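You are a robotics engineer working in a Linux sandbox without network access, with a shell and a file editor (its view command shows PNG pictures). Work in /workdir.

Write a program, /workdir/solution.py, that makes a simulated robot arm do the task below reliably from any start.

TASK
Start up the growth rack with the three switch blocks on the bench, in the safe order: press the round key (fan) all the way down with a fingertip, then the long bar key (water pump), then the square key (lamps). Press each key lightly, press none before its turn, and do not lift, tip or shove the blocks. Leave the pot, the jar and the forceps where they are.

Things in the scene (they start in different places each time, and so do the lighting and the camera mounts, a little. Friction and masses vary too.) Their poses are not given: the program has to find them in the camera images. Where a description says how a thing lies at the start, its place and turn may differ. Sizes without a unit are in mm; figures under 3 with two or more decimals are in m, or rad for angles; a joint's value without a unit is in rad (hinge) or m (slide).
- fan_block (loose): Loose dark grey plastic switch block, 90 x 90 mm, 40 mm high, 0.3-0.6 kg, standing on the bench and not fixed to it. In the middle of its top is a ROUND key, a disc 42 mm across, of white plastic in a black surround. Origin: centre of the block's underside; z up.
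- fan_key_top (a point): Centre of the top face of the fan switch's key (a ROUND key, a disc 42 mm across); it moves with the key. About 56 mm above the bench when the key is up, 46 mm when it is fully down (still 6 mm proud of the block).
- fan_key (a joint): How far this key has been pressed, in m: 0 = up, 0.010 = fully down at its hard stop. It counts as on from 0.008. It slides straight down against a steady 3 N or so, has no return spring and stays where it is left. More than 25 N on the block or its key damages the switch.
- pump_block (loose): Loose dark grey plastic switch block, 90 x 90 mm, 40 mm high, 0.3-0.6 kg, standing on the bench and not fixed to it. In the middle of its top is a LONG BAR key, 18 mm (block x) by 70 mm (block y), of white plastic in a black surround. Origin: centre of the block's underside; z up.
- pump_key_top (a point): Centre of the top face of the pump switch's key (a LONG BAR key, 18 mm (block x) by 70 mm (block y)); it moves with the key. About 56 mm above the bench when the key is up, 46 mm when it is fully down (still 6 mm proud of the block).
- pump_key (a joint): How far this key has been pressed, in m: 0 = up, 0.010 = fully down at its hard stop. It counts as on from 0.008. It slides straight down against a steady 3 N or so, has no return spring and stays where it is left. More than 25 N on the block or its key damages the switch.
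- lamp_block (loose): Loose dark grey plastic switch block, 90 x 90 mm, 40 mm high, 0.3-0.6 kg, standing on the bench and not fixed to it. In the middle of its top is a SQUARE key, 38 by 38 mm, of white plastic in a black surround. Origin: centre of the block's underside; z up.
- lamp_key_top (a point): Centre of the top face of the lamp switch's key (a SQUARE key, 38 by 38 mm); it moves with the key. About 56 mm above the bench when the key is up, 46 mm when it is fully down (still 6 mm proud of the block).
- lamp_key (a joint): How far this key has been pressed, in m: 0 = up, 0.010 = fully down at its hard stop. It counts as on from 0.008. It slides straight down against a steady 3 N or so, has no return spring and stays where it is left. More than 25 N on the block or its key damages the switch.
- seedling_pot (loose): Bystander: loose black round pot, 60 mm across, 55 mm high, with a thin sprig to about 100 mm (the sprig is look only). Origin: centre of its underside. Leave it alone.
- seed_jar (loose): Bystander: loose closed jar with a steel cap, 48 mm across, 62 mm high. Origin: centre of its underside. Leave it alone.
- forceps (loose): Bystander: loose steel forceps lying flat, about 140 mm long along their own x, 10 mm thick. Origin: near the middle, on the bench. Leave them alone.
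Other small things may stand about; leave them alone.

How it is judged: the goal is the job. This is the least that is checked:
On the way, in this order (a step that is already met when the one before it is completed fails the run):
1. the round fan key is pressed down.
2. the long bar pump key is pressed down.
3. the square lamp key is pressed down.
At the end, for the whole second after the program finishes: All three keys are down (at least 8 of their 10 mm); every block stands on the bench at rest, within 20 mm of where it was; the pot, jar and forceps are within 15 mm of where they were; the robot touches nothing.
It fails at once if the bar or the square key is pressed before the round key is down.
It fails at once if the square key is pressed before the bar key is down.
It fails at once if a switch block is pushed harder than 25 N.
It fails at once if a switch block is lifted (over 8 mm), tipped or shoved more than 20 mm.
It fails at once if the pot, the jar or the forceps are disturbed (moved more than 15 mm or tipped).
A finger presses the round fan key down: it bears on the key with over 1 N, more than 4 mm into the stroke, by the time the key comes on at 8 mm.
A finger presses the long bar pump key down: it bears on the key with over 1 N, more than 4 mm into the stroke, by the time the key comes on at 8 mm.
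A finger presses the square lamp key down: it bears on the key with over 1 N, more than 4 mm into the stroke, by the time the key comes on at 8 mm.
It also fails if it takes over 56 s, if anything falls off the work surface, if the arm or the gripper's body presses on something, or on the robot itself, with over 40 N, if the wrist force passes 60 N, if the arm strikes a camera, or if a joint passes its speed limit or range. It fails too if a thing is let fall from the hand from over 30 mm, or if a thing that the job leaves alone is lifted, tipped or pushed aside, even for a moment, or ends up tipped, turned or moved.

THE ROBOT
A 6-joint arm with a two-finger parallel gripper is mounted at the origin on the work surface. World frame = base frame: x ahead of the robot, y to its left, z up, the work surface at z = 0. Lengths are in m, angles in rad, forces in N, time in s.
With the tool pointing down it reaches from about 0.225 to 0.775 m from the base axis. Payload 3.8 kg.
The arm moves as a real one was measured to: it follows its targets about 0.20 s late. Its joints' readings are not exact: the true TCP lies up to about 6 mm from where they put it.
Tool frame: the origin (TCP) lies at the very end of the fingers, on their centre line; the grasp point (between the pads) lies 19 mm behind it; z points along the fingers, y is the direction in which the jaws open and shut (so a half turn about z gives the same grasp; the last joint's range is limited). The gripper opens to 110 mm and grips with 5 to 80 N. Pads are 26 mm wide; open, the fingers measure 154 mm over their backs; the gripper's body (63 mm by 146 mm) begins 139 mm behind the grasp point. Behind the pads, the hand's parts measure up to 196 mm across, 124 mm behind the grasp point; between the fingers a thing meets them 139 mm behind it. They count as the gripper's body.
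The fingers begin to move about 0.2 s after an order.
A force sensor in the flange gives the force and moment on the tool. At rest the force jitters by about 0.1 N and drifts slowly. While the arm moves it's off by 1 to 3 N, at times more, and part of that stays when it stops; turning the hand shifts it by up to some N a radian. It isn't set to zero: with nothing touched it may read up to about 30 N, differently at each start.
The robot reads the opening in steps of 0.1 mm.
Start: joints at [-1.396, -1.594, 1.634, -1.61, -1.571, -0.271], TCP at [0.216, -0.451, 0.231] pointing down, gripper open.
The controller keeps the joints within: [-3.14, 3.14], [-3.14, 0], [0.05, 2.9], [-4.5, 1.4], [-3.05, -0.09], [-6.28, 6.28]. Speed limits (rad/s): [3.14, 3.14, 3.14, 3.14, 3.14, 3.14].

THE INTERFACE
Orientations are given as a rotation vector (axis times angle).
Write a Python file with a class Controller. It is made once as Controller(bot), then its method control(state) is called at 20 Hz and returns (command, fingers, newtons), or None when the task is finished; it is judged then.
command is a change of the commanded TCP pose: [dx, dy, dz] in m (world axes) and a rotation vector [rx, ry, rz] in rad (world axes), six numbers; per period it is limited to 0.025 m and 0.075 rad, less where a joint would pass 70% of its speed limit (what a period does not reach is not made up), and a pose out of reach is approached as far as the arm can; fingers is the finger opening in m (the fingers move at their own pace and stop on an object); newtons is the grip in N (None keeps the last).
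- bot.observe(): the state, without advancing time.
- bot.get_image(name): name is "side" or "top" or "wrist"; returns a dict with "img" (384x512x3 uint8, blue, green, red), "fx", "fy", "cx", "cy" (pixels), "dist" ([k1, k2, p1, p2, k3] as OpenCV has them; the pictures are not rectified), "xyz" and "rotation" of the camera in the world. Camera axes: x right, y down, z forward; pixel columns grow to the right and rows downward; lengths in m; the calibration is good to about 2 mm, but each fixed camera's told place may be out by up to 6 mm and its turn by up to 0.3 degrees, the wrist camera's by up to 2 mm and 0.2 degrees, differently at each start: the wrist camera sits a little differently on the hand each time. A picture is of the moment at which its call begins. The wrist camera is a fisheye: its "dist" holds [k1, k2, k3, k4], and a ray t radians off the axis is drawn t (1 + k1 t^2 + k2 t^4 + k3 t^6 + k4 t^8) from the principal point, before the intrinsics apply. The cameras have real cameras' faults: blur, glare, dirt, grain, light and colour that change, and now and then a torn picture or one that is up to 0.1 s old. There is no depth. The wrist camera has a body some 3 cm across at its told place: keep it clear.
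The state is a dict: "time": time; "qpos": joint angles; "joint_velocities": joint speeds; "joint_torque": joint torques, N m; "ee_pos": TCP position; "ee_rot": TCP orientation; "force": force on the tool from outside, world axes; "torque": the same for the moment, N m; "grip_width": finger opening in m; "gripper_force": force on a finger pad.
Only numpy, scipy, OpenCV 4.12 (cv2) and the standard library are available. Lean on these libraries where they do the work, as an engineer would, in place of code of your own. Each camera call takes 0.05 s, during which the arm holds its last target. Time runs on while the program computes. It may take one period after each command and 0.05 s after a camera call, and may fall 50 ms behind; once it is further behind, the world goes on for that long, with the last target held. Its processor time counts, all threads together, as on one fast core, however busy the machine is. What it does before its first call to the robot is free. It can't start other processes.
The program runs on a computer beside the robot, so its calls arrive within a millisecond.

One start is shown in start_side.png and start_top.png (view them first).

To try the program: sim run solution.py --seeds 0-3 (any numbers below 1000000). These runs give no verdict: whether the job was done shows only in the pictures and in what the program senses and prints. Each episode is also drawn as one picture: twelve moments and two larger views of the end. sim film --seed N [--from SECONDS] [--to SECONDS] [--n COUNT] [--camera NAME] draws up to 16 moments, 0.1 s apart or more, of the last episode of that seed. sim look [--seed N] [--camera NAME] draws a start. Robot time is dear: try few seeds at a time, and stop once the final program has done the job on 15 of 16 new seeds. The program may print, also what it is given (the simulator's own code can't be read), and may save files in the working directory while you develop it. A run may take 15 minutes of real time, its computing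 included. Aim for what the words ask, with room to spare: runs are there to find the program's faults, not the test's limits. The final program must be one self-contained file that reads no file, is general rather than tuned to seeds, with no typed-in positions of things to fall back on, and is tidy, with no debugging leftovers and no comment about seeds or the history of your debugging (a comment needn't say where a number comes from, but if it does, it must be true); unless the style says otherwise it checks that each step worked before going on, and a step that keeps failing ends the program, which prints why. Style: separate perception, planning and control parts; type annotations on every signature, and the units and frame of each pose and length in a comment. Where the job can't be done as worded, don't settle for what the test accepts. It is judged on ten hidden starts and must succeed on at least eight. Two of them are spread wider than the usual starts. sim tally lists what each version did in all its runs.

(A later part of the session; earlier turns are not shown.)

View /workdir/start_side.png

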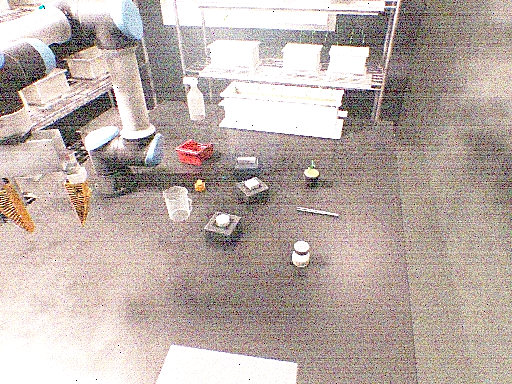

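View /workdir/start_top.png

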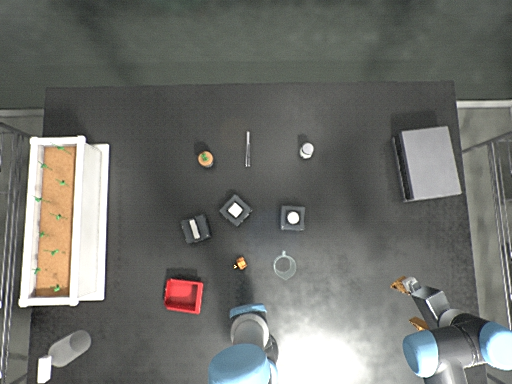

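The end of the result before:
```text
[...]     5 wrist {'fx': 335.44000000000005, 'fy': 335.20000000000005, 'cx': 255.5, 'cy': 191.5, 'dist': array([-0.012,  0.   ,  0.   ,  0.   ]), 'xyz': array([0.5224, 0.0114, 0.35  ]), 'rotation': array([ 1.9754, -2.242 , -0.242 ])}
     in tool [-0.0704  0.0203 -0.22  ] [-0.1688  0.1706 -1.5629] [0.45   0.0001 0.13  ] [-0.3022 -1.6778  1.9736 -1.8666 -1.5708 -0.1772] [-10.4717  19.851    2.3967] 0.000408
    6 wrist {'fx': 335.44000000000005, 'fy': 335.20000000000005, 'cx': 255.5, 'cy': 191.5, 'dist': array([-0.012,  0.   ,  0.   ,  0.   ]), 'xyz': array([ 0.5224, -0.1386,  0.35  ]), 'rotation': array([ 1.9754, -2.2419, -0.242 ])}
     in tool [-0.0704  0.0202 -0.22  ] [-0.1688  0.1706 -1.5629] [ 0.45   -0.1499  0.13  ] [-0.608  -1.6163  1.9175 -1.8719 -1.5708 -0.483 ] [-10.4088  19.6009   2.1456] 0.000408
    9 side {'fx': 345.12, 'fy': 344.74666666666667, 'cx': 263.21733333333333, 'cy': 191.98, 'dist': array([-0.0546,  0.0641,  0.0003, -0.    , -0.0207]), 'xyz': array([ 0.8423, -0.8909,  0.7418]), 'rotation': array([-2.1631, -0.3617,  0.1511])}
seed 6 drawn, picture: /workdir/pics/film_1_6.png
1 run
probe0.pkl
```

```bash
cd /workdir; python3 -c "
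import cv2,numpy as np,pickle
L=pickle.load(open('data/probe0.pkl','rb'))
def av(t,n): return np.mean([l[2]['img'] for l in L if l[0]==t and l[1]==n],0).astype('uint8')
ims=[av(i,'wrist') for i in range(1,7)]+[av(0,'top'),av(0,'side'),av(9,'side')]
cv2.imwrite('m.png',np.vstack([np.hstack(ims[:3]),np.hstack(ims[3:6]),np.hstack(ims[6:])]))"
```

View /workdir/m.png

View /workdir/pics/film_1_6.png

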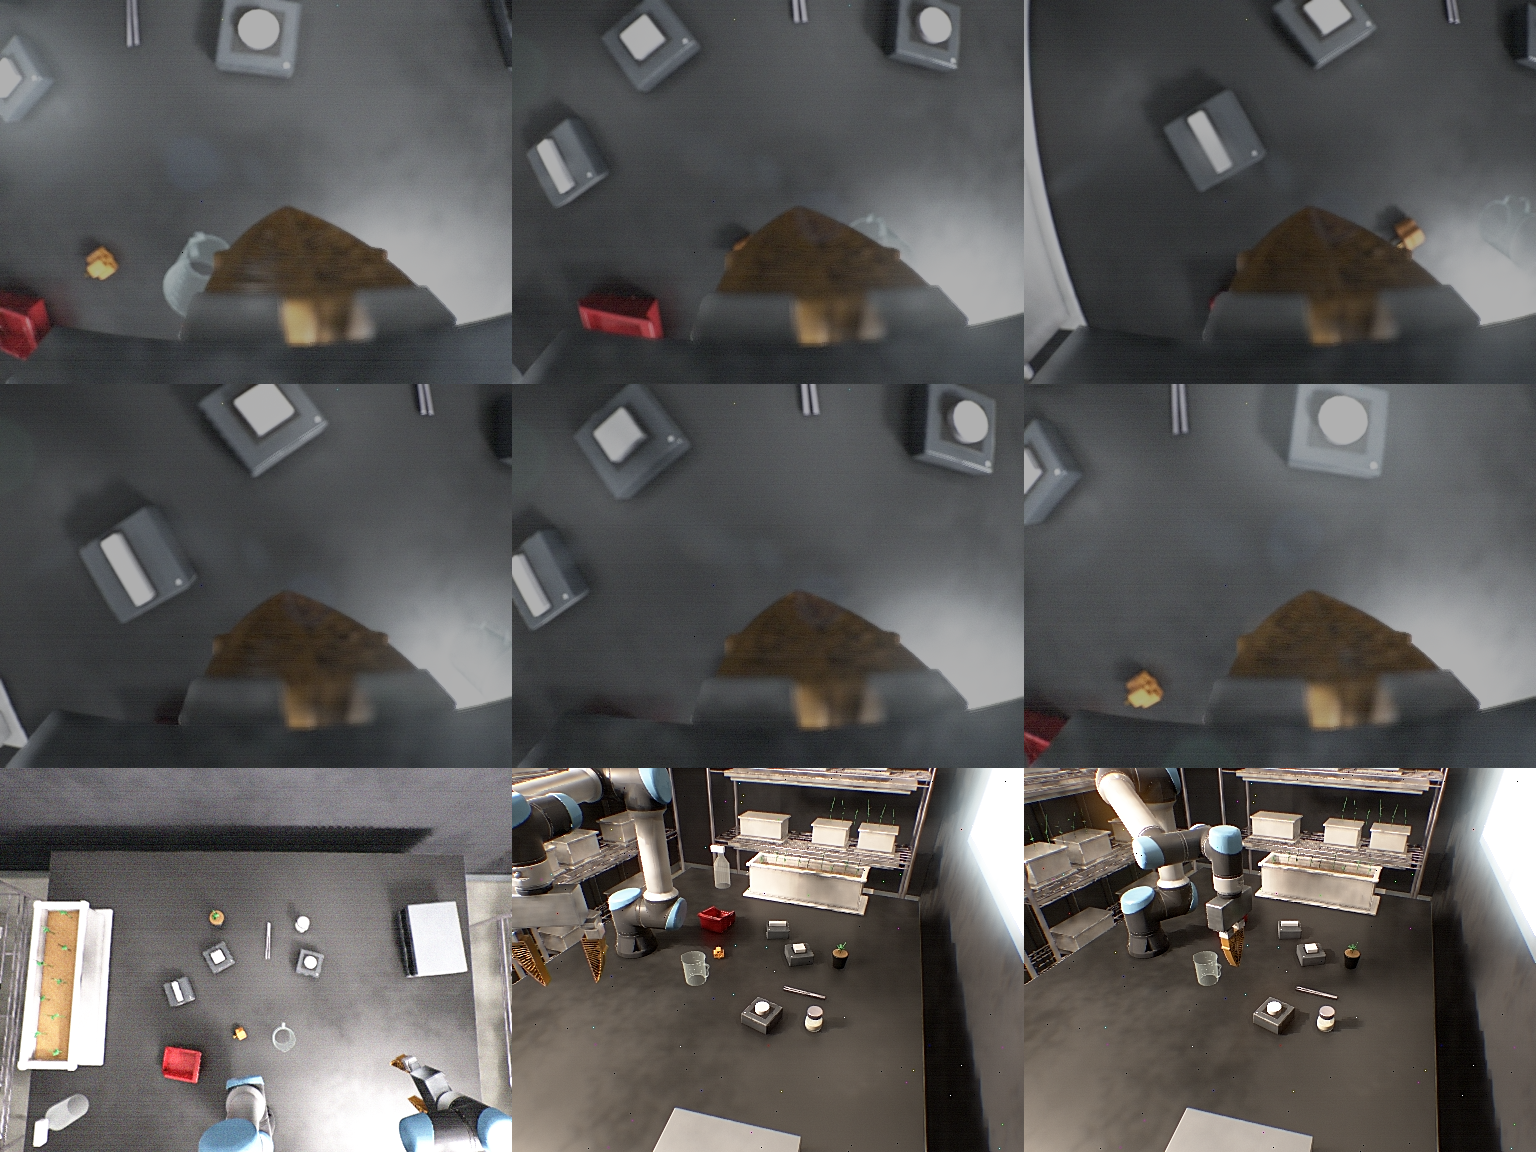

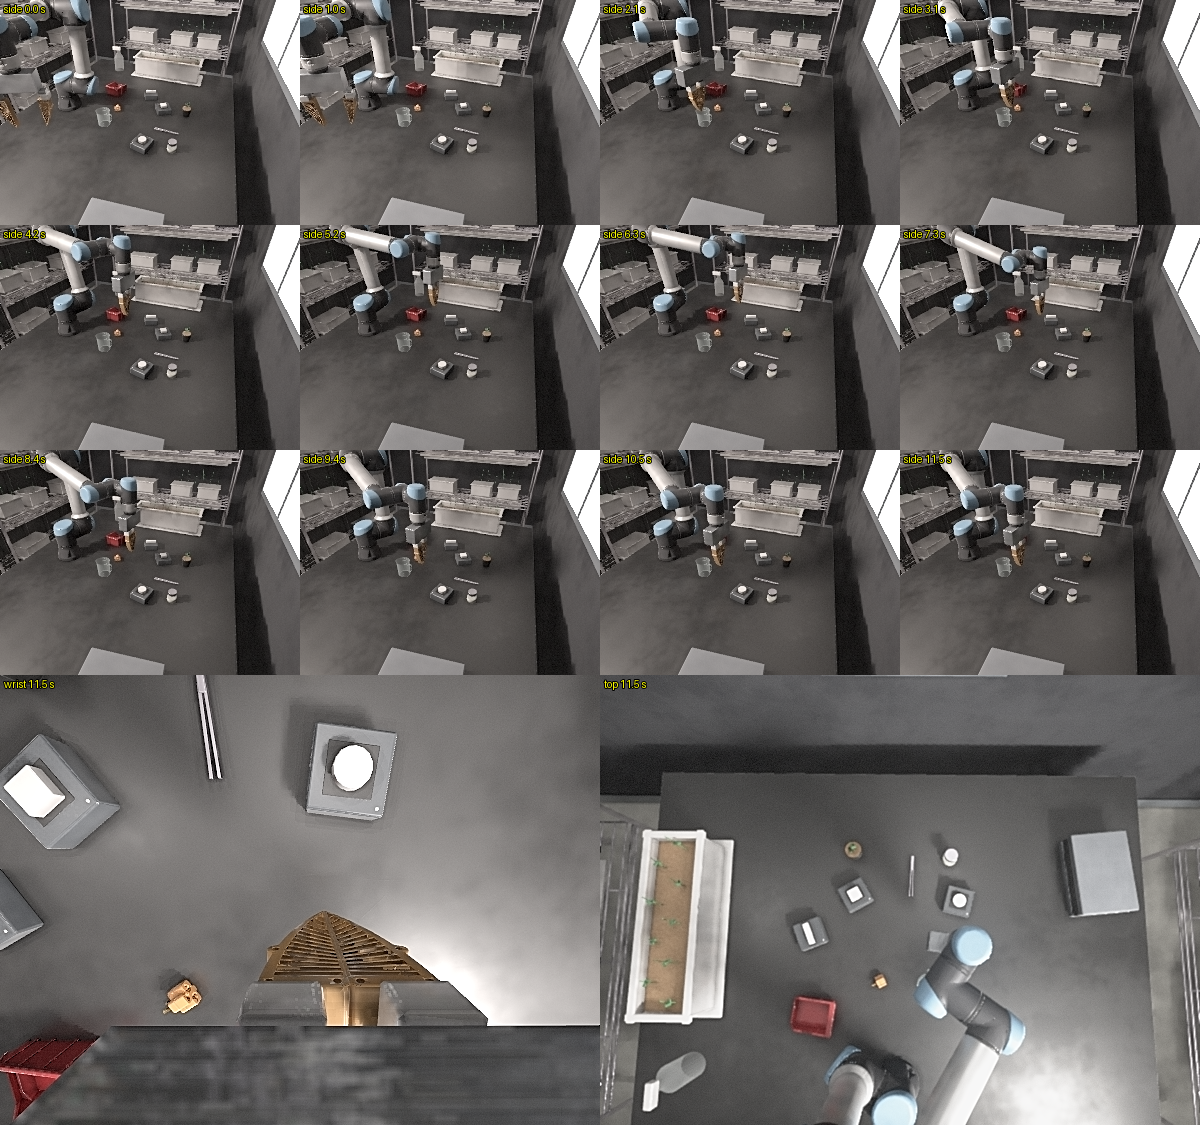

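```bash
cd /workdir; for s in $(seq 7 30); do sim look --seed $s --camera top; done | tail -1; python3 -c "
import cv2,numpy as np
ims=[cv2.resize(cv2.imread(f'pics/look_{i}.png')[110:310,130:410],None,fx=1.1,fy=1.1) for i in range(8,32)]
cv2.imwrite('m.png',np.vstack([np.hstack(ims[i:i+6]) for i in range(0,24,6)]))"
```

View /workdir/m.png

```text
picture: /workdir/pics/look_31.png
```

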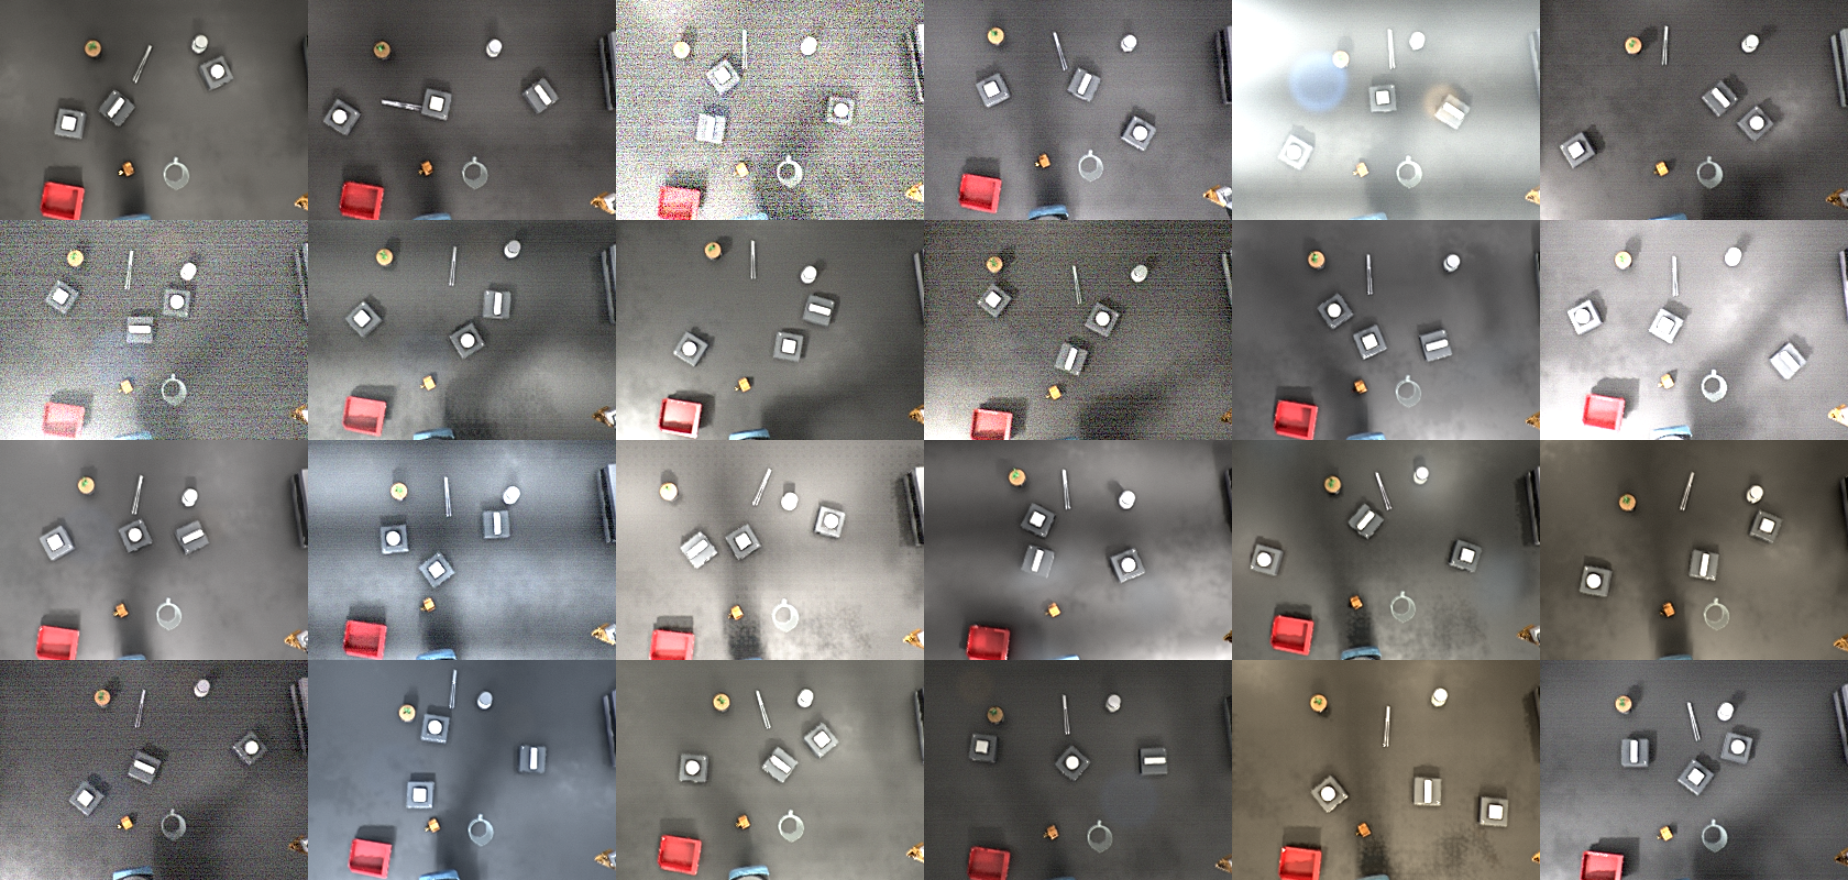

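```bash
cd /workdir; for s in $(seq 7 30); do sim look --seed $s --camera wrist; done | tail -1; python3 -c "
import cv2,numpy as np
ims=[cv2.resize(cv2.imread(f'pics/look_{i}.png'),None,fx=.6,fy=.6) for i in range(32,56)]
cv2.imwrite('m.png',np.vstack([np.hstack(ims[i:i+6]) for i in range(0,24,6)]))"
```

View /workdir/m.png

```text
picture: /workdir/pics/look_55.png
```

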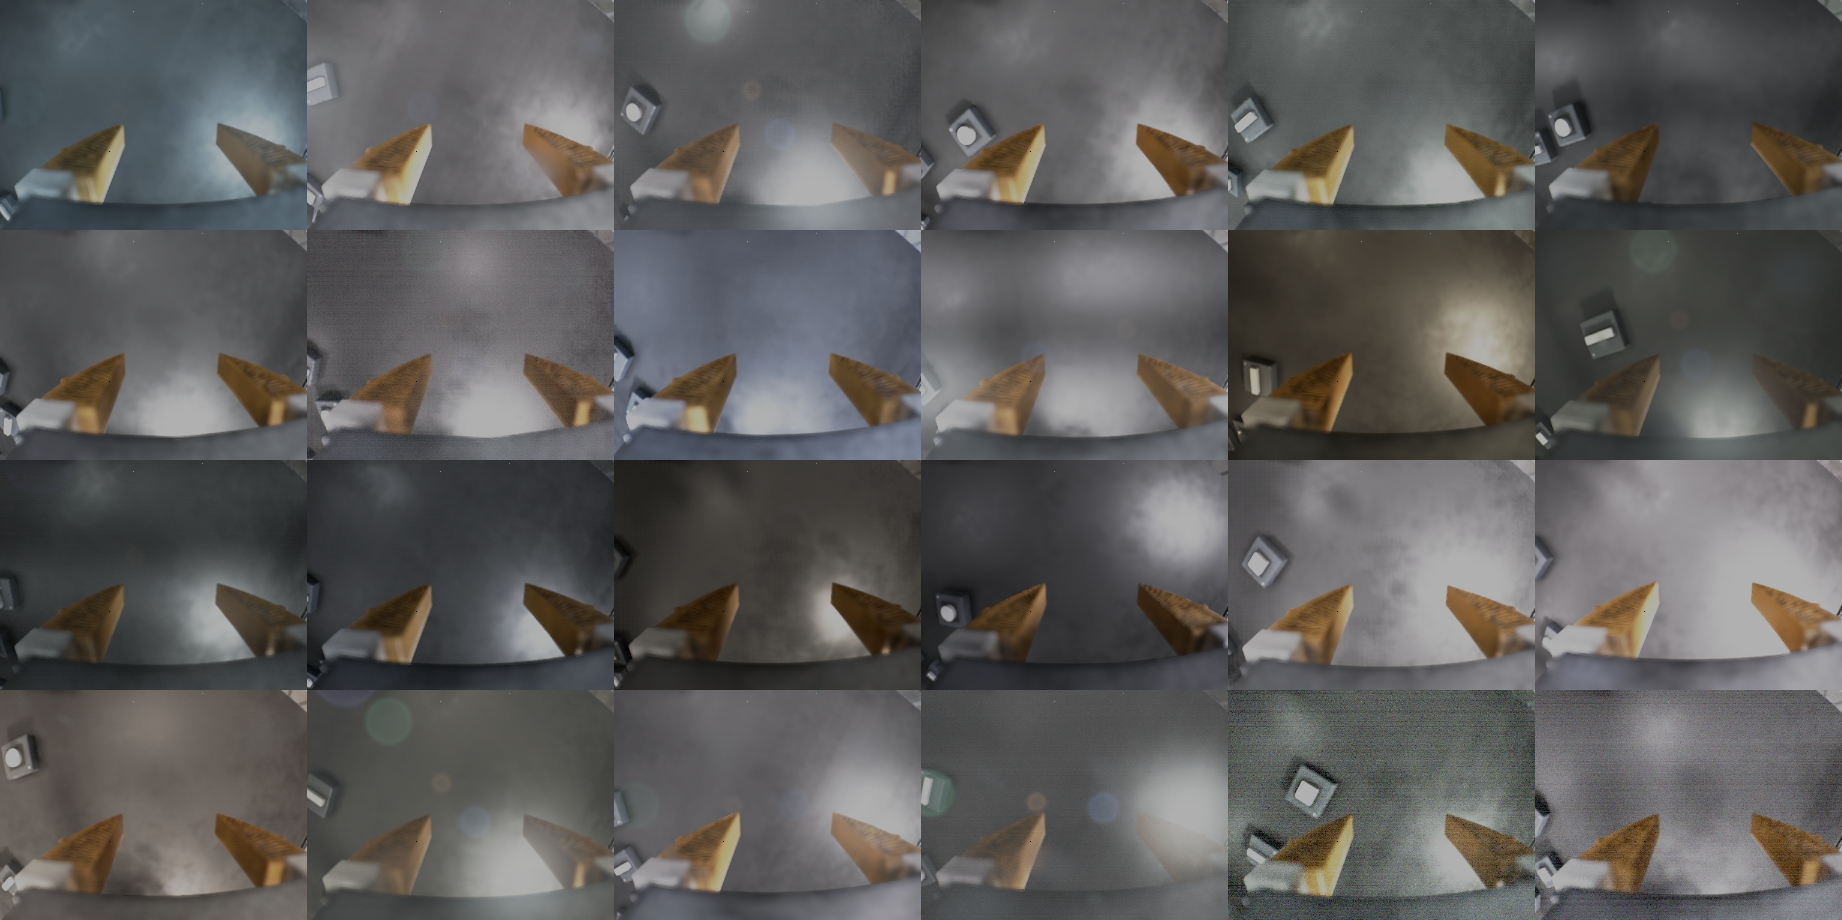

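```bash
cd /workdir; cat > solution.py <<'E'
"""Start up the growth rack: press the round, the bar and the square key, in that order.

The top camera proposes places that look like a switch block. The wrist camera looks
straight down on each, to tell which key it is and where. Each key is then pressed with
the tips of the shut fingers until the force sensor feels its hard stop.

Units are m, rad, N and s. Poses are in the world (robot base) frame unless noted.
"""
from __future__ import annotations

from collections.abc import Generator, Iterator
from dataclasses import dataclass
from typing import Any

import cv2
import numpy as np
from scipy.spatial.transform import Rotation

cv2.setNumThreads(1)

Array = np.ndarray
State = dict[str, Any]

ORDER = ("round", "bar", "square")
KEY_SIZE = {"round": (0.042, 0.042), "bar": (0.018, 0.070), "square": (0.038, 0.038)}  # m, block x, y
BLOCK_SIDE = 0.090  # m
BLOCK_TOP = 0.040  # m, world z
KEY_UP = 0.056  # m, world z of a key's top before it is pressed
KEY_DOWN = 0.046  # m, world z of a key's top at its hard stop
REACH = (0.235, 0.765)  # m from the base axis, tool pointing down


class TaskError(Exception):
    """A step failed and the job cannot safely go on."""


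# ------------------------------------------------------------------------- perception


@dataclass
class Picture:
    """A denoised grey picture with its camera's calibration."""

    grey: Array
    intrinsics: Array  # 3x3, pixels
    dist: Array  # 5 pinhole or 4 fisheye coefficients
    xyz: Array  # m, camera position, world
    rotation: Rotation  # camera to world


@dataclass
class Grid:
    """A level raster: columns run along world +x, rows along world +y."""

    origin: Array  # m, world xy of pixel (0, 0)
    size: tuple[int, int]  # columns, rows
    pitch: float  # m per pixel

    @staticmethod
    def around(centre: Array, half: Array, pitch: float) -> Grid:
        """Cover centre +- half (m, world xy) at `pitch` m per pixel."""
        columns, rows = np.round(2 * half / pitch).astype(int) + 1
        return Grid(centre - half, (int(columns), int(rows)), pitch)


@dataclass
class Sighting:
    """A place that looks like a switch block. Scores run from 0 (chance) to about 1."""

    xy: Array  # m, centre of the key, world
    key_scores: dict[str, float]  # how well each key outline fits
    block_score: float  # how well the block's outline fits

    @property
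    def shape(self) -> str:
        return max(self.key_scores, key=self.key_scores.__getitem__)

    @property
    def score(self) -> float:
        return self.key_scores[self.shape] + self.block_score


def take_picture(bot: Any, camera: str, frames: int) -> Picture:
    """Merge frames from a camera at rest; dropping each pixel's extremes removes tears."""
    shots = [bot.get_image(camera) for _ in range(frames)]
    stack = np.sort([cv2.cvtColor(shot["img"], cv2.COLOR_BGR2GRAY) for shot in shots], axis=0)
    last = shots[-1]
    intrinsics = np.array([[last["fx"], 0, last["cx"]], [0, last["fy"], last["cy"]], [0, 0, 1]])
    return Picture(stack[1:-1].mean(axis=0, dtype=np.float32), intrinsics, np.array(last["dist"]),
                   np.array(last["xyz"]), Rotation.from_rotvec(last["rotation"]))


def rectify(picture: Picture, grid: Grid, height: float) -> Array:
    """Resample the picture on the grid, laid at `height` (m, world z)."""
    focal = (picture.xyz[2] - height) / grid.pitch
    foot = (picture.xyz[:2] - grid.origin) / grid.pitch
    # A virtual camera at the same place that looks straight down, with its rows along +y.
    to_virtual = np.diag([1.0, 1.0, -1.0]) @ picture.rotation.as_matrix()
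    virtual = np.array([[focal, 0, foot[0]], [0, focal, foot[1]], [0, 0, 1]])
    model = cv2.fisheye if len(picture.dist) == 4 else cv2
    maps = model.initUndistortRectifyMap(picture.intrinsics, picture.dist, to_virtual, virtual,
                                         grid.size, cv2.CV_32FC1)
    return cv2.remap(picture.grey, *maps, cv2.INTER_LINEAR, borderMode=cv2.BORDER_REPLICATE)


def edge_field(plan: Array, pitch: float, harmonics: tuple[int, ...]) -> list[Array]:
    """Edge direction as cosine and sine channels, weighted by local relative strength.

    Odd harmonics tell bright-inside from dark-inside; even ones accept either.
    """
    smooth = cv2.GaussianBlur(plan, (0, 0), 1.2)
    strength, angle = cv2.cartToPolar(cv2.Sobel(smooth, cv2.CV_32F, 1, 0),
                                      cv2.Sobel(smooth, cv2.CV_32F, 0, 1))
    usual = cv2.GaussianBlur(strength, (0, 0), 0.008 / pitch) + np.median(strength) + 1.0
    weight = np.tanh(strength / usual)
    return [weight * wave(k * angle) for k in harmonics for wave in (np.cos, np.sin)]


def outline(size: tuple[float, float], is_round: bool) -> tuple[Array, Array]:
    """Points (m, block frame) along a disc or a rectangle, and their inward normals (rad)."""
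    if is_round:
        angles = np.linspace(0, 2 * np.pi, 160, endpoint=False)
        return size[0] / 2 * np.c_[np.cos(angles), np.sin(angles)], angles + np.pi
    corner, step = 0.003, 0.0005  # m; corners are left out because blur rounds them
    points, normals = [], []
    for side in range(4):
        across, along = size[side % 2] / 2, size[1 - side % 2] / 2 - corner
        angle = side * np.pi / 2
        out, tangent = np.array([[np.cos(angle), np.sin(angle)], [-np.sin(angle), np.cos(angle)]])
        for offset in np.arange(-along, along + step / 2, step):
            points.append(across * out + offset * tangent)
            normals.append(angle + np.pi)
    return np.array(points), np.array(normals)


def outline_fit(field: list[Array], harmonics: tuple[int, ...], pitch: float,
                model: tuple[Array, Array], yaw: float) -> Array:
    """How well the edges follow the outline, turned by `yaw` (rad), centred on each pixel."""
    points, normals = model
    cells = np.round(points @ Rotation.from_euler("z", yaw).as_matrix()[:2, :2].T / pitch).astype(int)
    radius = np.abs(cells).max()
    waves = [wave(k * (normals + yaw)) for k in harmonics for wave in (np.cos, np.sin)]
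    total = np.zeros_like(field[0])
    for channel, values in zip(field, waves):
        kernel = np.zeros((2 * radius + 1, 2 * radius + 1), np.float32)
        np.add.at(kernel, (cells[:, 1] + radius, cells[:, 0] + radius), values)
        total += cv2.filter2D(channel, -1, kernel, borderType=cv2.BORDER_CONSTANT)
    return total / (len(points) * len(harmonics))


def find_switches(picture: Picture, grid: Grid, count: int) -> list[Sighting]:
    """The `count` places on the grid that best show a bright key centred on a block."""
    odd, even, turns = (1, 3), (2,), 12
    key_field = edge_field(rectify(picture, grid, KEY_UP), grid.pitch, odd)
    block_field = edge_field(rectify(picture, grid, BLOCK_TOP), grid.pitch, even)
    block_model = outline((BLOCK_SIDE, BLOCK_SIDE), False)
    yaws = np.arange(turns) * np.pi / 2 / turns
    # The block's edge is given some slack, so that the key's edge decides the place.
    blocks = [cv2.dilate(outline_fit(block_field, even, grid.pitch, block_model, yaw), None)
              for yaw in yaws]
    block_map = np.max(blocks, axis=0)
    key_maps = {}
    for shape, key_yaws in (("round", [0.0]), ("square", yaws), ("bar", np.r_[yaws, yaws + np.pi / 2])):
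        model = outline(KEY_SIZE[shape], shape == "round")
        key_maps[shape] = np.max([outline_fit(key_field, odd, grid.pitch, model, yaw)
                                  for yaw in key_yaws], axis=0)

    total = np.max(list(key_maps.values()), axis=0) + block_map
    sightings = []
    for _ in range(count):
        column, row = cv2.minMaxLoc(total)[3]
        near = np.s_[max(row - 2, 0):row + 3, max(column - 2, 0):column + 3]
        sightings.append(Sighting(grid.origin + grid.pitch * np.array([column, row]),
                                  {shape: float(fit[near].max()) for shape, fit in key_maps.items()},
                                  float(block_map[row, column])))
        cv2.circle(total, (column, row), round(0.7 * BLOCK_SIDE / grid.pitch), -1.0, cv2.FILLED)
    return sightings
E
cat > t1.py <<'E'
import pickle,time,numpy as np,cv2
from solution import *
np.set_printoptions(precision=4,suppress=True)
L=pickle.load(open('data/probe0.pkl','rb'))
class B:
    def __init__(s,l): s.l=l;s.i=0
    def get_image(s,n): s.i+=1; return s.l[(s.i-1)%len(s.l)]
def pic(t,n):
    l=[x[2] for x in L if x[0]==t and x[1]==n]; return take_picture(B(l),n,len(l))
def show(s): print('  ',s.xy,s.shape,{k:round(v,2) for k,v in s.key_scores.items()},round(s.block_score,2))
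G=Grid.around(np.array([.5,0]),np.array([.33,.55]),.0025)
if __name__=='__main__':
  p=pic(0,'top');t=time.time();S=find_switches(p,G,6);print(time.time()-t)
  for s in S: show(s)
  for t in range(1,7):
    w=pic(t,'wrist');print(t)
    for s in S[:3]:
        if np.linalg.norm(s.xy-w.xyz[:2])<.2:
            t0=time.time();show(find_switches(w,Grid.around(s.xy,np.array([.085,.085]),.001),1)[0])
  print(time.time()-t0)
  out=[]
  for i in list(range(1,7))+list(range(8,32)):
    im=cv2.imread(f'pics/look_{i}.png'); p.grey=cv2.cvtColor(im,6).astype('f4')
    S=find_switches(p,G,6);print(i,[(s.shape[0],round(s.score-s.block_score,2),round(s.block_score,2)) for s in S])
    v=cv2.cvtColor(rectify(p,G,.056).astype('u1'),8)
    for j,s in enumerate(S[:4]):
        c=tuple(int(x) for x in (s.xy-G.origin)/G.pitch); cv2.putText(v,f'{j}{s.shape[0]}',(c[0]+10,c[1]),0,.6,(0,0,255),2)
    out.append(cv2.resize(v,None,fx=.7,fy=.7))
  cv2.imwrite('m.png',np.vstack([np.hstack(out[i:i+10]) for i in (0,10,20)]))
E
python3 t1.py
```

View /workdir/m.png

```text
6.5781495571136475
   [ 0.5875 -0.205 ] round {'round': 0.9, 'square': 0.61, 'bar': 0.05} 0.8
   [0.605 0.14 ] square {'round': 0.63, 'square': 0.85, 'bar': 0.13} 0.81
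   [0.4725 0.285 ] bar {'round': 0.08, 'square': 0.15, 'bar': 0.86} 0.77
   [ 0.635  -0.0475] bar {'round': 0.0, 'square': 0.05, 'bar': 0.82} 0.08
   [ 0.7425 -0.18  ] round {'round': 0.68, 'square': 0.53, 'bar': 0.18} 0.2
   [0.235 0.285] round {'round': 0.46, 'square': 0.43, 'bar': 0.26} 0.42
1
   [ 0.5925 -0.205 ] round {'round': 0.86, 'square': 0.38, 'bar': -0.01} 0.61
2
   [0.611 0.141] square {'round': 0.52, 'square': 0.8, 'bar': 0.05} 0.72
3
   [0.608 0.143] square {'round': 0.43, 'square': 0.73, 'bar': 0.12} 0.56
   [0.4785 0.29  ] bar {'round': 0.04, 'square': 0.12, 'bar': 0.97} 0.85
4
   [0.609 0.142] square {'round': 0.55, 'square': 0.89, 'bar': 0.17} 0.64
   [0.4795 0.29  ] bar {'round': -0.05, 'square': 0.17, 'bar': 0.88} 0.85
5
   [0.611 0.142] square {'round': 0.56, 'square': 0.93, 'bar': 0.05} 0.72
6
   [ 0.5915 -0.204 ] round {'round': 0.88, 'square': 0.42, 'bar': -0.0} 0.72
1.7215526103973389
1 [('r', 0.9, 0.87), ('s', 0.84, 0.89), ('b', 0.84, 0.8), ('s', 0.4, 0.56), ('b', 0.84, 0.06), ('b', 0.75, 0.19)]
2 [('r', 0.89, 0.74), ('s', 0.84, 0.74), ('b', 0.88, 0.67), ('r', 0.74, 0.11), ('b', 0.69, 0.08), ('b', 0.65, 0.1)]
3 [('s', 0.86, 0.87), ('r', 0.89, 0.82), ('b', 0.84, 0.83), ('b', 0.41, 0.48), ('b', 0.7, 0.14), ('b', 0.69, 0.11)]
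4 [('r', 0.92, 0.86), ('s', 0.84, 0.81), ('b', 0.85, 0.75), ('r', 0.83, 0.18), ('b', 0.75, 0.15), ('b', 0.37, 0.49)]
5 [('r', 0.89, 0.85), ('s', 0.83, 0.9), ('b', 0.77, 0.79), ('b', 0.45, 0.5), ('b', 0.73, 0.18), ('b', 0.77, 0.07)]
6 [('r', 0.8, 0.7), ('s', 0.77, 0.7), ('b', 0.76, 0.69), ('b', 0.66, 0.11), ('r', 0.53, 0.15), ('r', 0.46, 0.2)]
8 [('s', 0.88, 0.89), ('r', 0.92, 0.79), ('b', 0.89, 0.73), ('r', 0.86, 0.13), ('b', 0.77, 0.15), ('b', 0.48, 0.45)]
9 [('s', 0.87, 0.84), ('r', 0.92, 0.79), ('b', 0.85, 0.79), ('r', 0.87, 0.17), ('b', 0.79, 0.06), ('s', 0.29, 0.6)]
10 [('r', 0.78, 0.64), ('s', 0.59, 0.76), ('b', 0.51, 0.74), ('b', 0.61, 0.14), ('r', 0.48, 0.19), ('r', 0.4, 0.22)]
11 [('r', 0.9, 0.86), ('s', 0.84, 0.82), ('b', 0.87, 0.75), ('r', 0.77, 0.16), ('b', 0.75, 0.14), ('r', 0.47, 0.37)]
12 [('s', 0.9, 0.81), ('r', 0.62, 0.84), ('b', 0.67, 0.76), ('b', 0.81, 0.02), ('b', 0.75, 0.02), ('r', 0.56, 0.14)]
13 [('r', 0.93, 0.75), ('s', 0.83, 0.82), ('b', 0.84, 0.73), ('r', 0.77, 0.18), ('b', 0.75, 0.13), ('s', 0.58, 0.14)]
14 [('r', 0.86, 0.73), ('b', 0.85, 0.73), ('s', 0.76, 0.75), ('b', 0.74, 0.09), ('r', 0.56, 0.26), ('b', 0.69, 0.06)]
15 [('r', 0.94, 0.86), ('s', 0.84, 0.84), ('b', 0.86, 0.79), ('b', 0.79, 0.04), ('b', 0.43, 0.4), ('b', 0.68, 0.05)]
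16 [('r', 0.91, 0.85), ('s', 0.89, 0.87), ('b', 0.86, 0.84), ('b', 0.76, 0.23), ('b', 0.44, 0.51), ('r', 0.74, 0.18)]
17 [('r', 0.92, 0.77), ('b', 0.84, 0.77), ('s', 0.84, 0.75), ('b', 0.7, 0.14), ('b', 0.39, 0.42), ('b', 0.74, 0.07)]
18 [('s', 0.88, 0.9), ('r', 0.94, 0.82), ('b', 0.86, 0.81), ('r', 0.86, 0.25), ('b', 0.78, 0.2), ('s', 0.43, 0.52)]
19 [('r', 0.57, 0.87), ('s', 0.55, 0.88), ('b', 0.55, 0.81), ('b', 0.46, 0.48), ('b', 0.76, 0.04), ('b', 0.68, 0.06)]
20 [('r', 0.94, 0.83), ('s', 0.83, 0.89), ('b', 0.87, 0.72), ('b', 0.58, 0.36), ('b', 0.83, 0.03), ('r', 0.71, 0.1)]
21 [('r', 0.88, 0.85), ('s', 0.85, 0.84), ('b', 0.88, 0.77), ('b', 0.83, 0.07), ('b', 0.72, 0.12), ('b', 0.37, 0.45)]
22 [('s', 0.86, 0.84), ('r', 0.82, 0.88), ('b', 0.71, 0.79), ('b', 0.68, 0.19), ('b', 0.46, 0.39), ('b', 0.76, 0.08)]
23 [('r', 0.92, 0.85), ('s', 0.88, 0.81), ('b', 0.9, 0.7), ('r', 0.67, 0.31), ('b', 0.84, 0.11), ('r', 0.68, 0.15)]
24 [('r', 0.92, 0.86), ('s', 0.91, 0.75), ('b', 0.85, 0.76), ('r', 0.88, 0.11), ('b', 0.44, 0.53), ('b', 0.78, 0.14)]
25 [('r', 0.94, 0.86), ('b', 0.89, 0.85), ('s', 0.85, 0.82), ('r', 0.78, 0.19), ('b', 0.85, 0.07), ('b', 0.74, 0.09)]
26 [('b', 0.89, 0.77), ('s', 0.88, 0.76), ('r', 0.92, 0.67), ('b', 0.68, 0.11), ('b', 0.7, 0.08), ('b', 0.66, 0.1)]
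27 [('r', 0.92, 0.89), ('s', 0.92, 0.9), ('b', 0.92, 0.69), ('b', 0.75, 0.18), ('b', 0.51, 0.41), ('r', 0.62, 0.17)]
28 [('r', 0.93, 0.8), ('b', 0.85, 0.85), ('s', 0.85, 0.84), ('s', 0.33, 0.66), ('b', 0.81, 0.05), ('r', 0.64, 0.16)]
29 [('r', 0.95, 0.81), ('b', 0.9, 0.8), ('s', 0.89, 0.8), ('b', 0.79, 0.14), ('r', 0.72, 0.16), ('b', 0.75, 0.08)]
30 [('b', 0.89, 0.88), ('s', 0.88, 0.88), ('r', 0.91, 0.82), ('b', 0.55, 0.51), ('r', 0.81, 0.18), ('b', 0.75, 0.09)]
31 [('r', 0.92, 0.85), ('s', 0.87, 0.86), ('b', 0.89, 0.83), ('b', 0.85, 0.05), ('b', 0.49, 0.4), ('b', 0.71, 0.2)]
```

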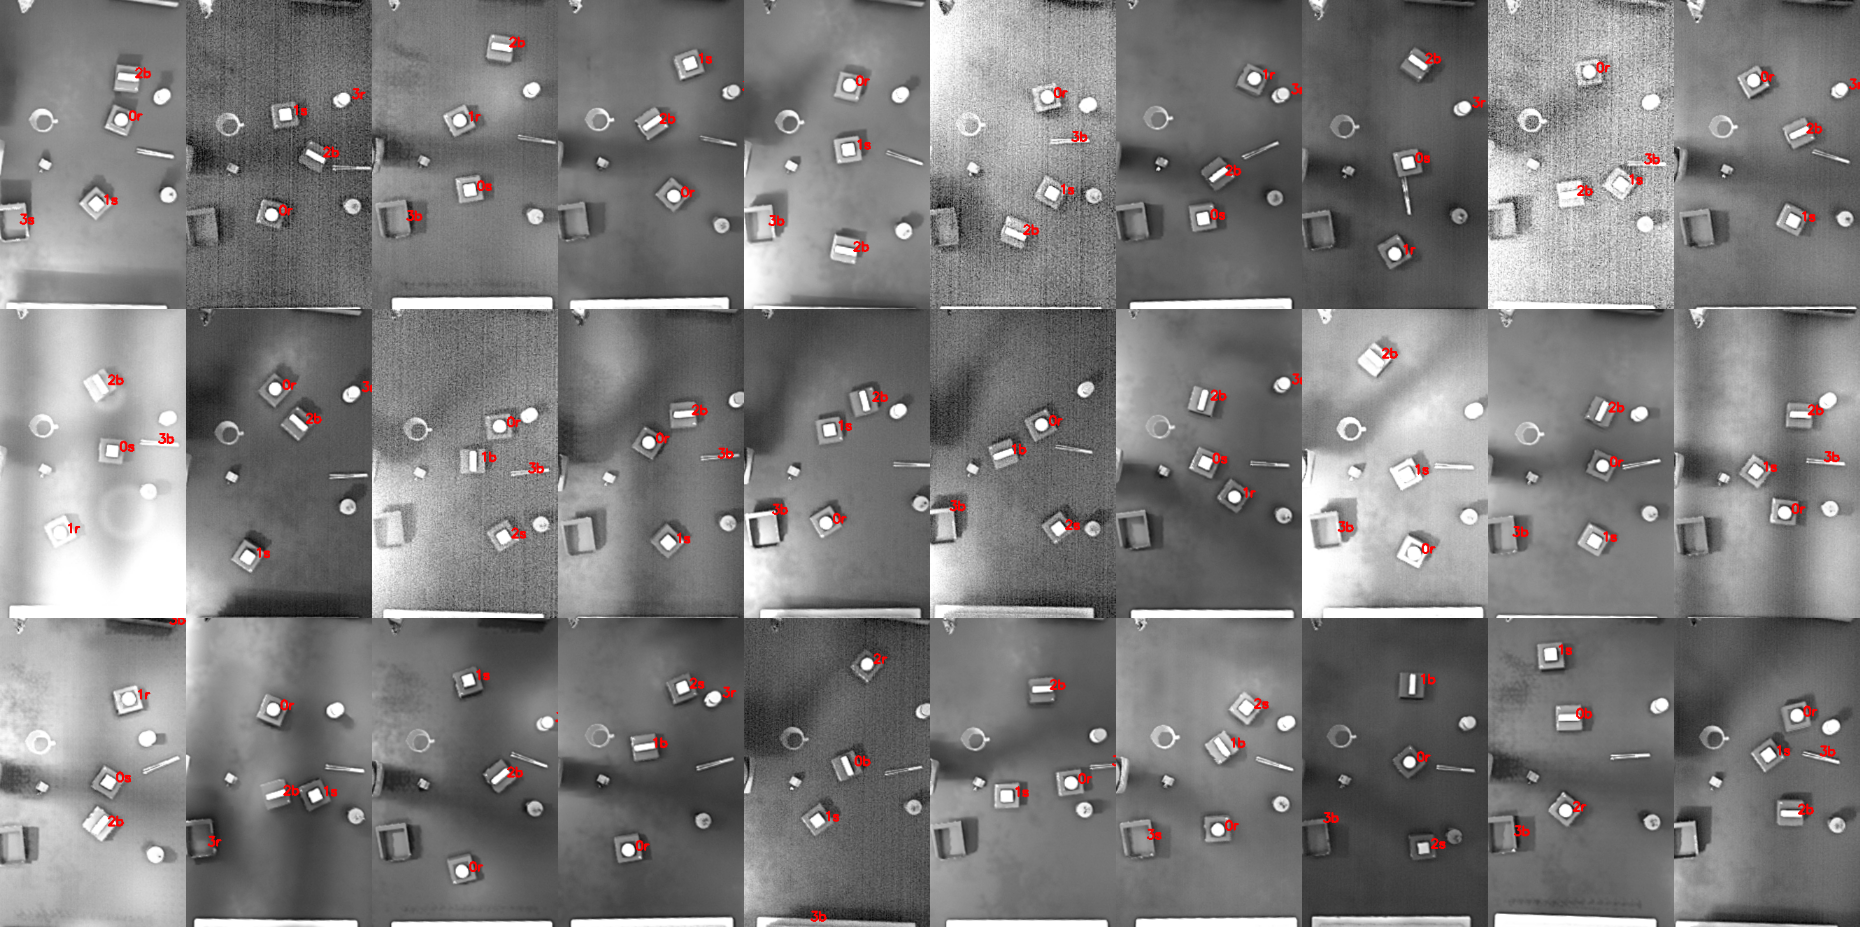

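```bash
cd /workdir; python3 - <<'E'
s=open('solution.py').read()
a=s.index('def edge_field'); b=s.index('def outline(')
s=s[:a]+s[b:]
a=s.index('def outline_fit'); b=s.index('    total = np.max(list')
s=s[:a]+'''class EdgeMatcher:
    """Scores outlines against the edge directions of a rectified picture, whatever its contrast.

    Odd harmonics of the direction ask for a bright inside; even ones accept either polarity.
    """

    def __init__(self, plan: Array, pitch: float, harmonics: tuple[int, ...]) -> None:
        """`plan` is a level raster of `pitch` m per pixel."""
        smooth = cv2.GaussianBlur(plan, (0, 0), 1.2)
        strength, angle = cv2.cartToPolar(cv2.Sobel(smooth, cv2.CV_32F, 1, 0),
                                          cv2.Sobel(smooth, cv2.CV_32F, 0, 1))
        usual = cv2.GaussianBlur(strength, (0, 0), 0.008 / pitch) + np.median(strength) + 1.0
        weight = np.tanh(strength / usual)
        self.pitch = pitch
        self.shape = plan.shape
        self.padded = tuple(fft.next_fast_len(n) for n in plan.shape)
        self.spectra = {k: fft.fft2((weight * np.exp(1j * k * angle)).astype(np.complex64), self.padded)
                        for k in harmonics}

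    def fit(self, model: tuple[Array, Array], yaw: float) -> Array:
        """Score the outline, turned by `yaw` (rad), centred on each pixel; wraps at the border."""
        points, normals = model
        turn = Rotation.from_euler("z", yaw).as_matrix()[:2, :2]
        columns, rows = np.round(points @ turn.T / self.pitch).astype(int).T
        product = np.zeros(self.padded, np.complex64)
        for k, spectrum in self.spectra.items():
            kernel = np.zeros(self.padded, np.complex64)
            np.add.at(kernel, (rows, columns), np.exp(1j * k * (normals + yaw)))
            product += spectrum * fft.fft2(kernel).conj()
        score = fft.ifft2(product).real[:self.shape[0], :self.shape[1]]
        return score / (len(points) * len(self.spectra))


def find_switches(picture: Picture, grid: Grid, count: int) -> list[Sighting]:
    """The `count` places on the grid that best show a bright key centred on a block."""
    keys = EdgeMatcher(rectify(picture, grid, KEY_UP), grid.pitch, (1, 3))
    blocks = EdgeMatcher(rectify(picture, grid, BLOCK_TOP), grid.pitch, (2,))
    yaws = np.linspace(0, np.pi / 2, 12, endpoint=False)
    model = outline((BLOCK_SIDE, BLOCK_SIDE), False)
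    # The block's edge is given some slack, so that the key's edge decides the place.
    block_map = cv2.dilate(np.max([blocks.fit(model, yaw) for yaw in yaws], axis=0), None)
    key_maps = {}
    for shape, key_yaws in (("round", [0.0]), ("square", yaws), ("bar", np.r_[yaws, yaws + np.pi / 2])):
        model = outline(KEY_SIZE[shape], shape == "round")
        key_maps[shape] = np.max([keys.fit(model, yaw) for yaw in key_yaws], axis=0)

'''+s[b:]
s=s.replace("from scipy.spatial","from scipy import fft\nfrom scipy.spatial")
open('solution.py','w').write(s)
E
python3 t1.py | head -34; cp solution.py perc.py
cat > probe2.py <<'E'
import sys; sys.path.insert(0,'/workdir')
E
cat perc.py > probe2.py; cat >> probe2.py <<'E'
import pickle
class Controller:
    def __init__(s,bot):
        s.bot=bot; s.g=s.run(); s.log=[]
    def go(s,p,az,v=.012):
        r=Rotation.from_euler('z',az)*Rotation.from_euler('y',np.pi)
        while True:
            d=p-s.p; w=(r*s.r.inv()).as_rotvec()
            k=max(np.linalg.norm(d)/v,np.linalg.norm(w)/.04,1)
            d/=k;w/=k; s.p=s.p+d; s.r=Rotation.from_rotvec(w)*s.r
            yield np.r_[d,w]
            if k==1:break
        for i in range(12): yield np.zeros(6)
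    def run(s):
        st=s.bot.observe()
        s.p=np.array(st['ee_pos']); s.r=Rotation.from_rotvec(st['ee_rot'])
        S=find_switches(take_picture(s.bot,'top',8),Grid.around(np.array([.5,0]),np.array([.33,.55]),.0025),3)
        print(s.bot.observe()['time'])
        for shape,v in zip(ORDER,(.002,.004,.003)):
            k=[x for x in S if x.shape==shape][0]; az=np.arctan2(k.xy[1],k.xy[0])
            yield from s.go(np.r_[k.xy,.15]-Rotation.from_euler('z',az).apply([.07,.02,0]),az)
            w=find_switches(take_picture(s.bot,'wrist',5),Grid.around(k.xy,np.array([.085,.085]),.001),1)[0]
            print(k,w,s.bot.observe()['time'])
            yield from s.go(np.r_[w.xy,.1],az)
            yield from s.go(np.r_[w.xy,.064],az,.004)
            f0=s.st['force'][2]; L=[]; s.log.append(L)
            while s.st['force'][2]-f0<6.5 and s.p[2]>.036:
                L.append([s.st['time'],s.p[2],*s.st['ee_pos'],*s.st['force']])
                s.p[2]-=v*.05; yield np.r_[0,0,-v*.05,0,0,0]
            for i in range(12):
                L.append([s.st['time'],s.p[2],*s.st['ee_pos'],*s.st['force']]); yield np.zeros(6)
            for i in range(15):
                L.append([s.st['time'],s.p[2],*s.st['ee_pos'],*s.st['force']]); s.p[2]+=.0004; yield np.r_[0,0,.0004,0,0,0]
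            yield from s.go(np.r_[w.xy,.15],az)
        pickle.dump(s.log,open('data/press.pkl','wb'))
    def control(s,st):
        s.st=st
        c=next(s.g,None)
        return None if c is None else (c,0.0,40)
E
sim run probe2.py --seeds 11; python3 -c "import matplotlib"
```

```text
0.8345322608947754
   [ 0.5875 -0.205 ] round {'round': 0.9, 'square': 0.61, 'bar': 0.05} 0.8
   [0.605 0.14 ] square {'round': 0.63, 'square': 0.85, 'bar': 0.13} 0.81
   [0.4725 0.285 ] bar {'round': 0.08, 'square': 0.15, 'bar': 0.86} 0.77
   [ 0.635  -0.0475] bar {'round': 0.0, 'square': 0.05, 'bar': 0.82} 0.08
   [ 0.7425 -0.18  ] round {'round': 0.68, 'square': 0.53, 'bar': 0.18} 0.2
   [0.235 0.285] round {'round': 0.46, 'square': 0.43, 'bar': 0.26} 0.42
1
   [ 0.5925 -0.205 ] round {'round': 0.86, 'square': 0.38, 'bar': -0.01} 0.61
2
   [0.611 0.141] square {'round': 0.52, 'square': 0.8, 'bar': 0.05} 0.72
3
   [0.608 0.143] square {'round': 0.43, 'square': 0.73, 'bar': 0.12} 0.56
   [0.4785 0.29  ] bar {'round': 0.04, 'square': 0.12, 'bar': 0.97} 0.85
4
   [0.609 0.142] square {'round': 0.55, 'square': 0.89, 'bar': 0.17} 0.64
   [0.4795 0.29  ] bar {'round': -0.05, 'square': 0.17, 'bar': 0.88} 0.85
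5
   [0.611 0.142] square {'round': 0.56, 'square': 0.93, 'bar': 0.05} 0.72
6
   [ 0.5915 -0.204 ] round {'round': 0.88, 'square': 0.42, 'bar': -0.0} 0.72
0.13565874099731445
1 [('r', 0.9, 0.87), ('s', 0.84, 0.89), ('b', 0.84, 0.8), ('s', 0.4, 0.56), ('b', 0.84, 0.06), ('b', 0.75, 0.19)]
2 [('r', 0.89, 0.74), ('s', 0.84, 0.74), ('b', 0.88, 0.67), ('r', 0.74, 0.11), ('b', 0.69, 0.08), ('b', 0.69, 0.07)]
3 [('s', 0.86, 0.87), ('r', 0.89, 0.82), ('b', 0.84, 0.83), ('b', 0.41, 0.48), ('b', 0.7, 0.14), ('b', 0.69, 0.11)]
4 [('r', 0.92, 0.86), ('s', 0.84, 0.81), ('b', 0.85, 0.75), ('r', 0.83, 0.18), ('b', 0.75, 0.15), ('b', 0.37, 0.49)]
5 [('r', 0.89, 0.85), ('s', 0.83, 0.9), ('b', 0.77, 0.79), ('b', 0.45, 0.5), ('b', 0.73, 0.18), ('b', 0.77, 0.07)]
6 [('r', 0.8, 0.7), ('s', 0.77, 0.7), ('b', 0.76, 0.69), ('b', 0.66, 0.11), ('r', 0.53, 0.15), ('r', 0.46, 0.2)]
8 [('s', 0.88, 0.89), ('r', 0.92, 0.79), ('b', 0.89, 0.73), ('r', 0.86, 0.13), ('b', 0.77, 0.16), ('b', 0.48, 0.45)]
9 [('s', 0.87, 0.84), ('r', 0.92, 0.79), ('b', 0.85, 0.79), ('r', 0.87, 0.17), ('b', 0.79, 0.06), ('s', 0.29, 0.6)]
10 [('r', 0.78, 0.64), ('s', 0.59, 0.76), ('b', 0.51, 0.74), ('b', 0.61, 0.14), ('b', 0.65, 0.06), ('r', 0.48, 0.19)]
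11 [('r', 0.9, 0.86), ('s', 0.84, 0.82), ('b', 0.87, 0.75), ('r', 0.77, 0.16), ('b', 0.75, 0.14), ('b', 0.68, 0.22)]
12 [('s', 0.9, 0.81), ('r', 0.62, 0.84), ('b', 0.67, 0.76), ('b', 0.81, 0.02), ('s', 0.41, 0.4), ('b', 0.75, 0.02)]
13 [('r', 0.93, 0.75), ('s', 0.83, 0.82), ('b', 0.84, 0.73), ('r', 0.77, 0.18), ('b', 0.7, 0.18), ('b', 0.75, 0.13)]
seed 11: ran (43.87 s, 0.22 s of it while the program computed)
  peaks (forces smoothed over 0.04 s; joint_speed as a share of its limit): {'wrist_N': 12.48, 'joint_speed': 0.27}
  printed:
    0.6167
    Sighting(xy=array([0.3775, 0.28  ]), key_scores={'round': 0.7649377584457397, 'square': 0.6351429224014282, 'bar': 0.08999992907047272}, block_score=0.8780593276023865) Sighting(xy=array([0.3855, 0.282 ]), key_scores={'round': 0.9925619959831238, 'square': 0.567927360534668, 'bar': -0.002061236882582307}, block_score=0.9532939195632935) 4.3667
    Sighting(xy=array([ 0.5125, -0.26  ]), key_scores={'round': 0.09712056815624237, 'square': 0.215700164437294, 'bar': 0.6797301769256592}, block_score=0.7857909798622131) Sighting(xy=array([ 0.5215, -0.263 ]), key_scores={'round': -0.08762695640325546, 'square': 0.01405360084027052, 'bar': 0.801998496055603}, block_score=0.8759765625) 20.9667
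    Sighting(xy=array([ 0.5625, -0.02  ]), key_scores={'round': 0.616741418838501, 'square': 0.8657852411270142, 'bar': 0.1507754623889923}, block_score=0.8532484769821167) Sighting(xy=array([ 0.5695, -0.02  ]), key_scores={'round': 0.5448320508003235, 'square': 0.9188589453697205, 'bar': 0.006978386547416449}, block_score=0.7796742916107178) 31.9667
seed 11 drawn, picture: /workdir/pics/film_2_11.png
1 run
Traceback (most recent call last):
  File "<string>", line 1, in <module>
    import matplotlib
ModuleNotFoundError: No module named 'matplotlib'
```

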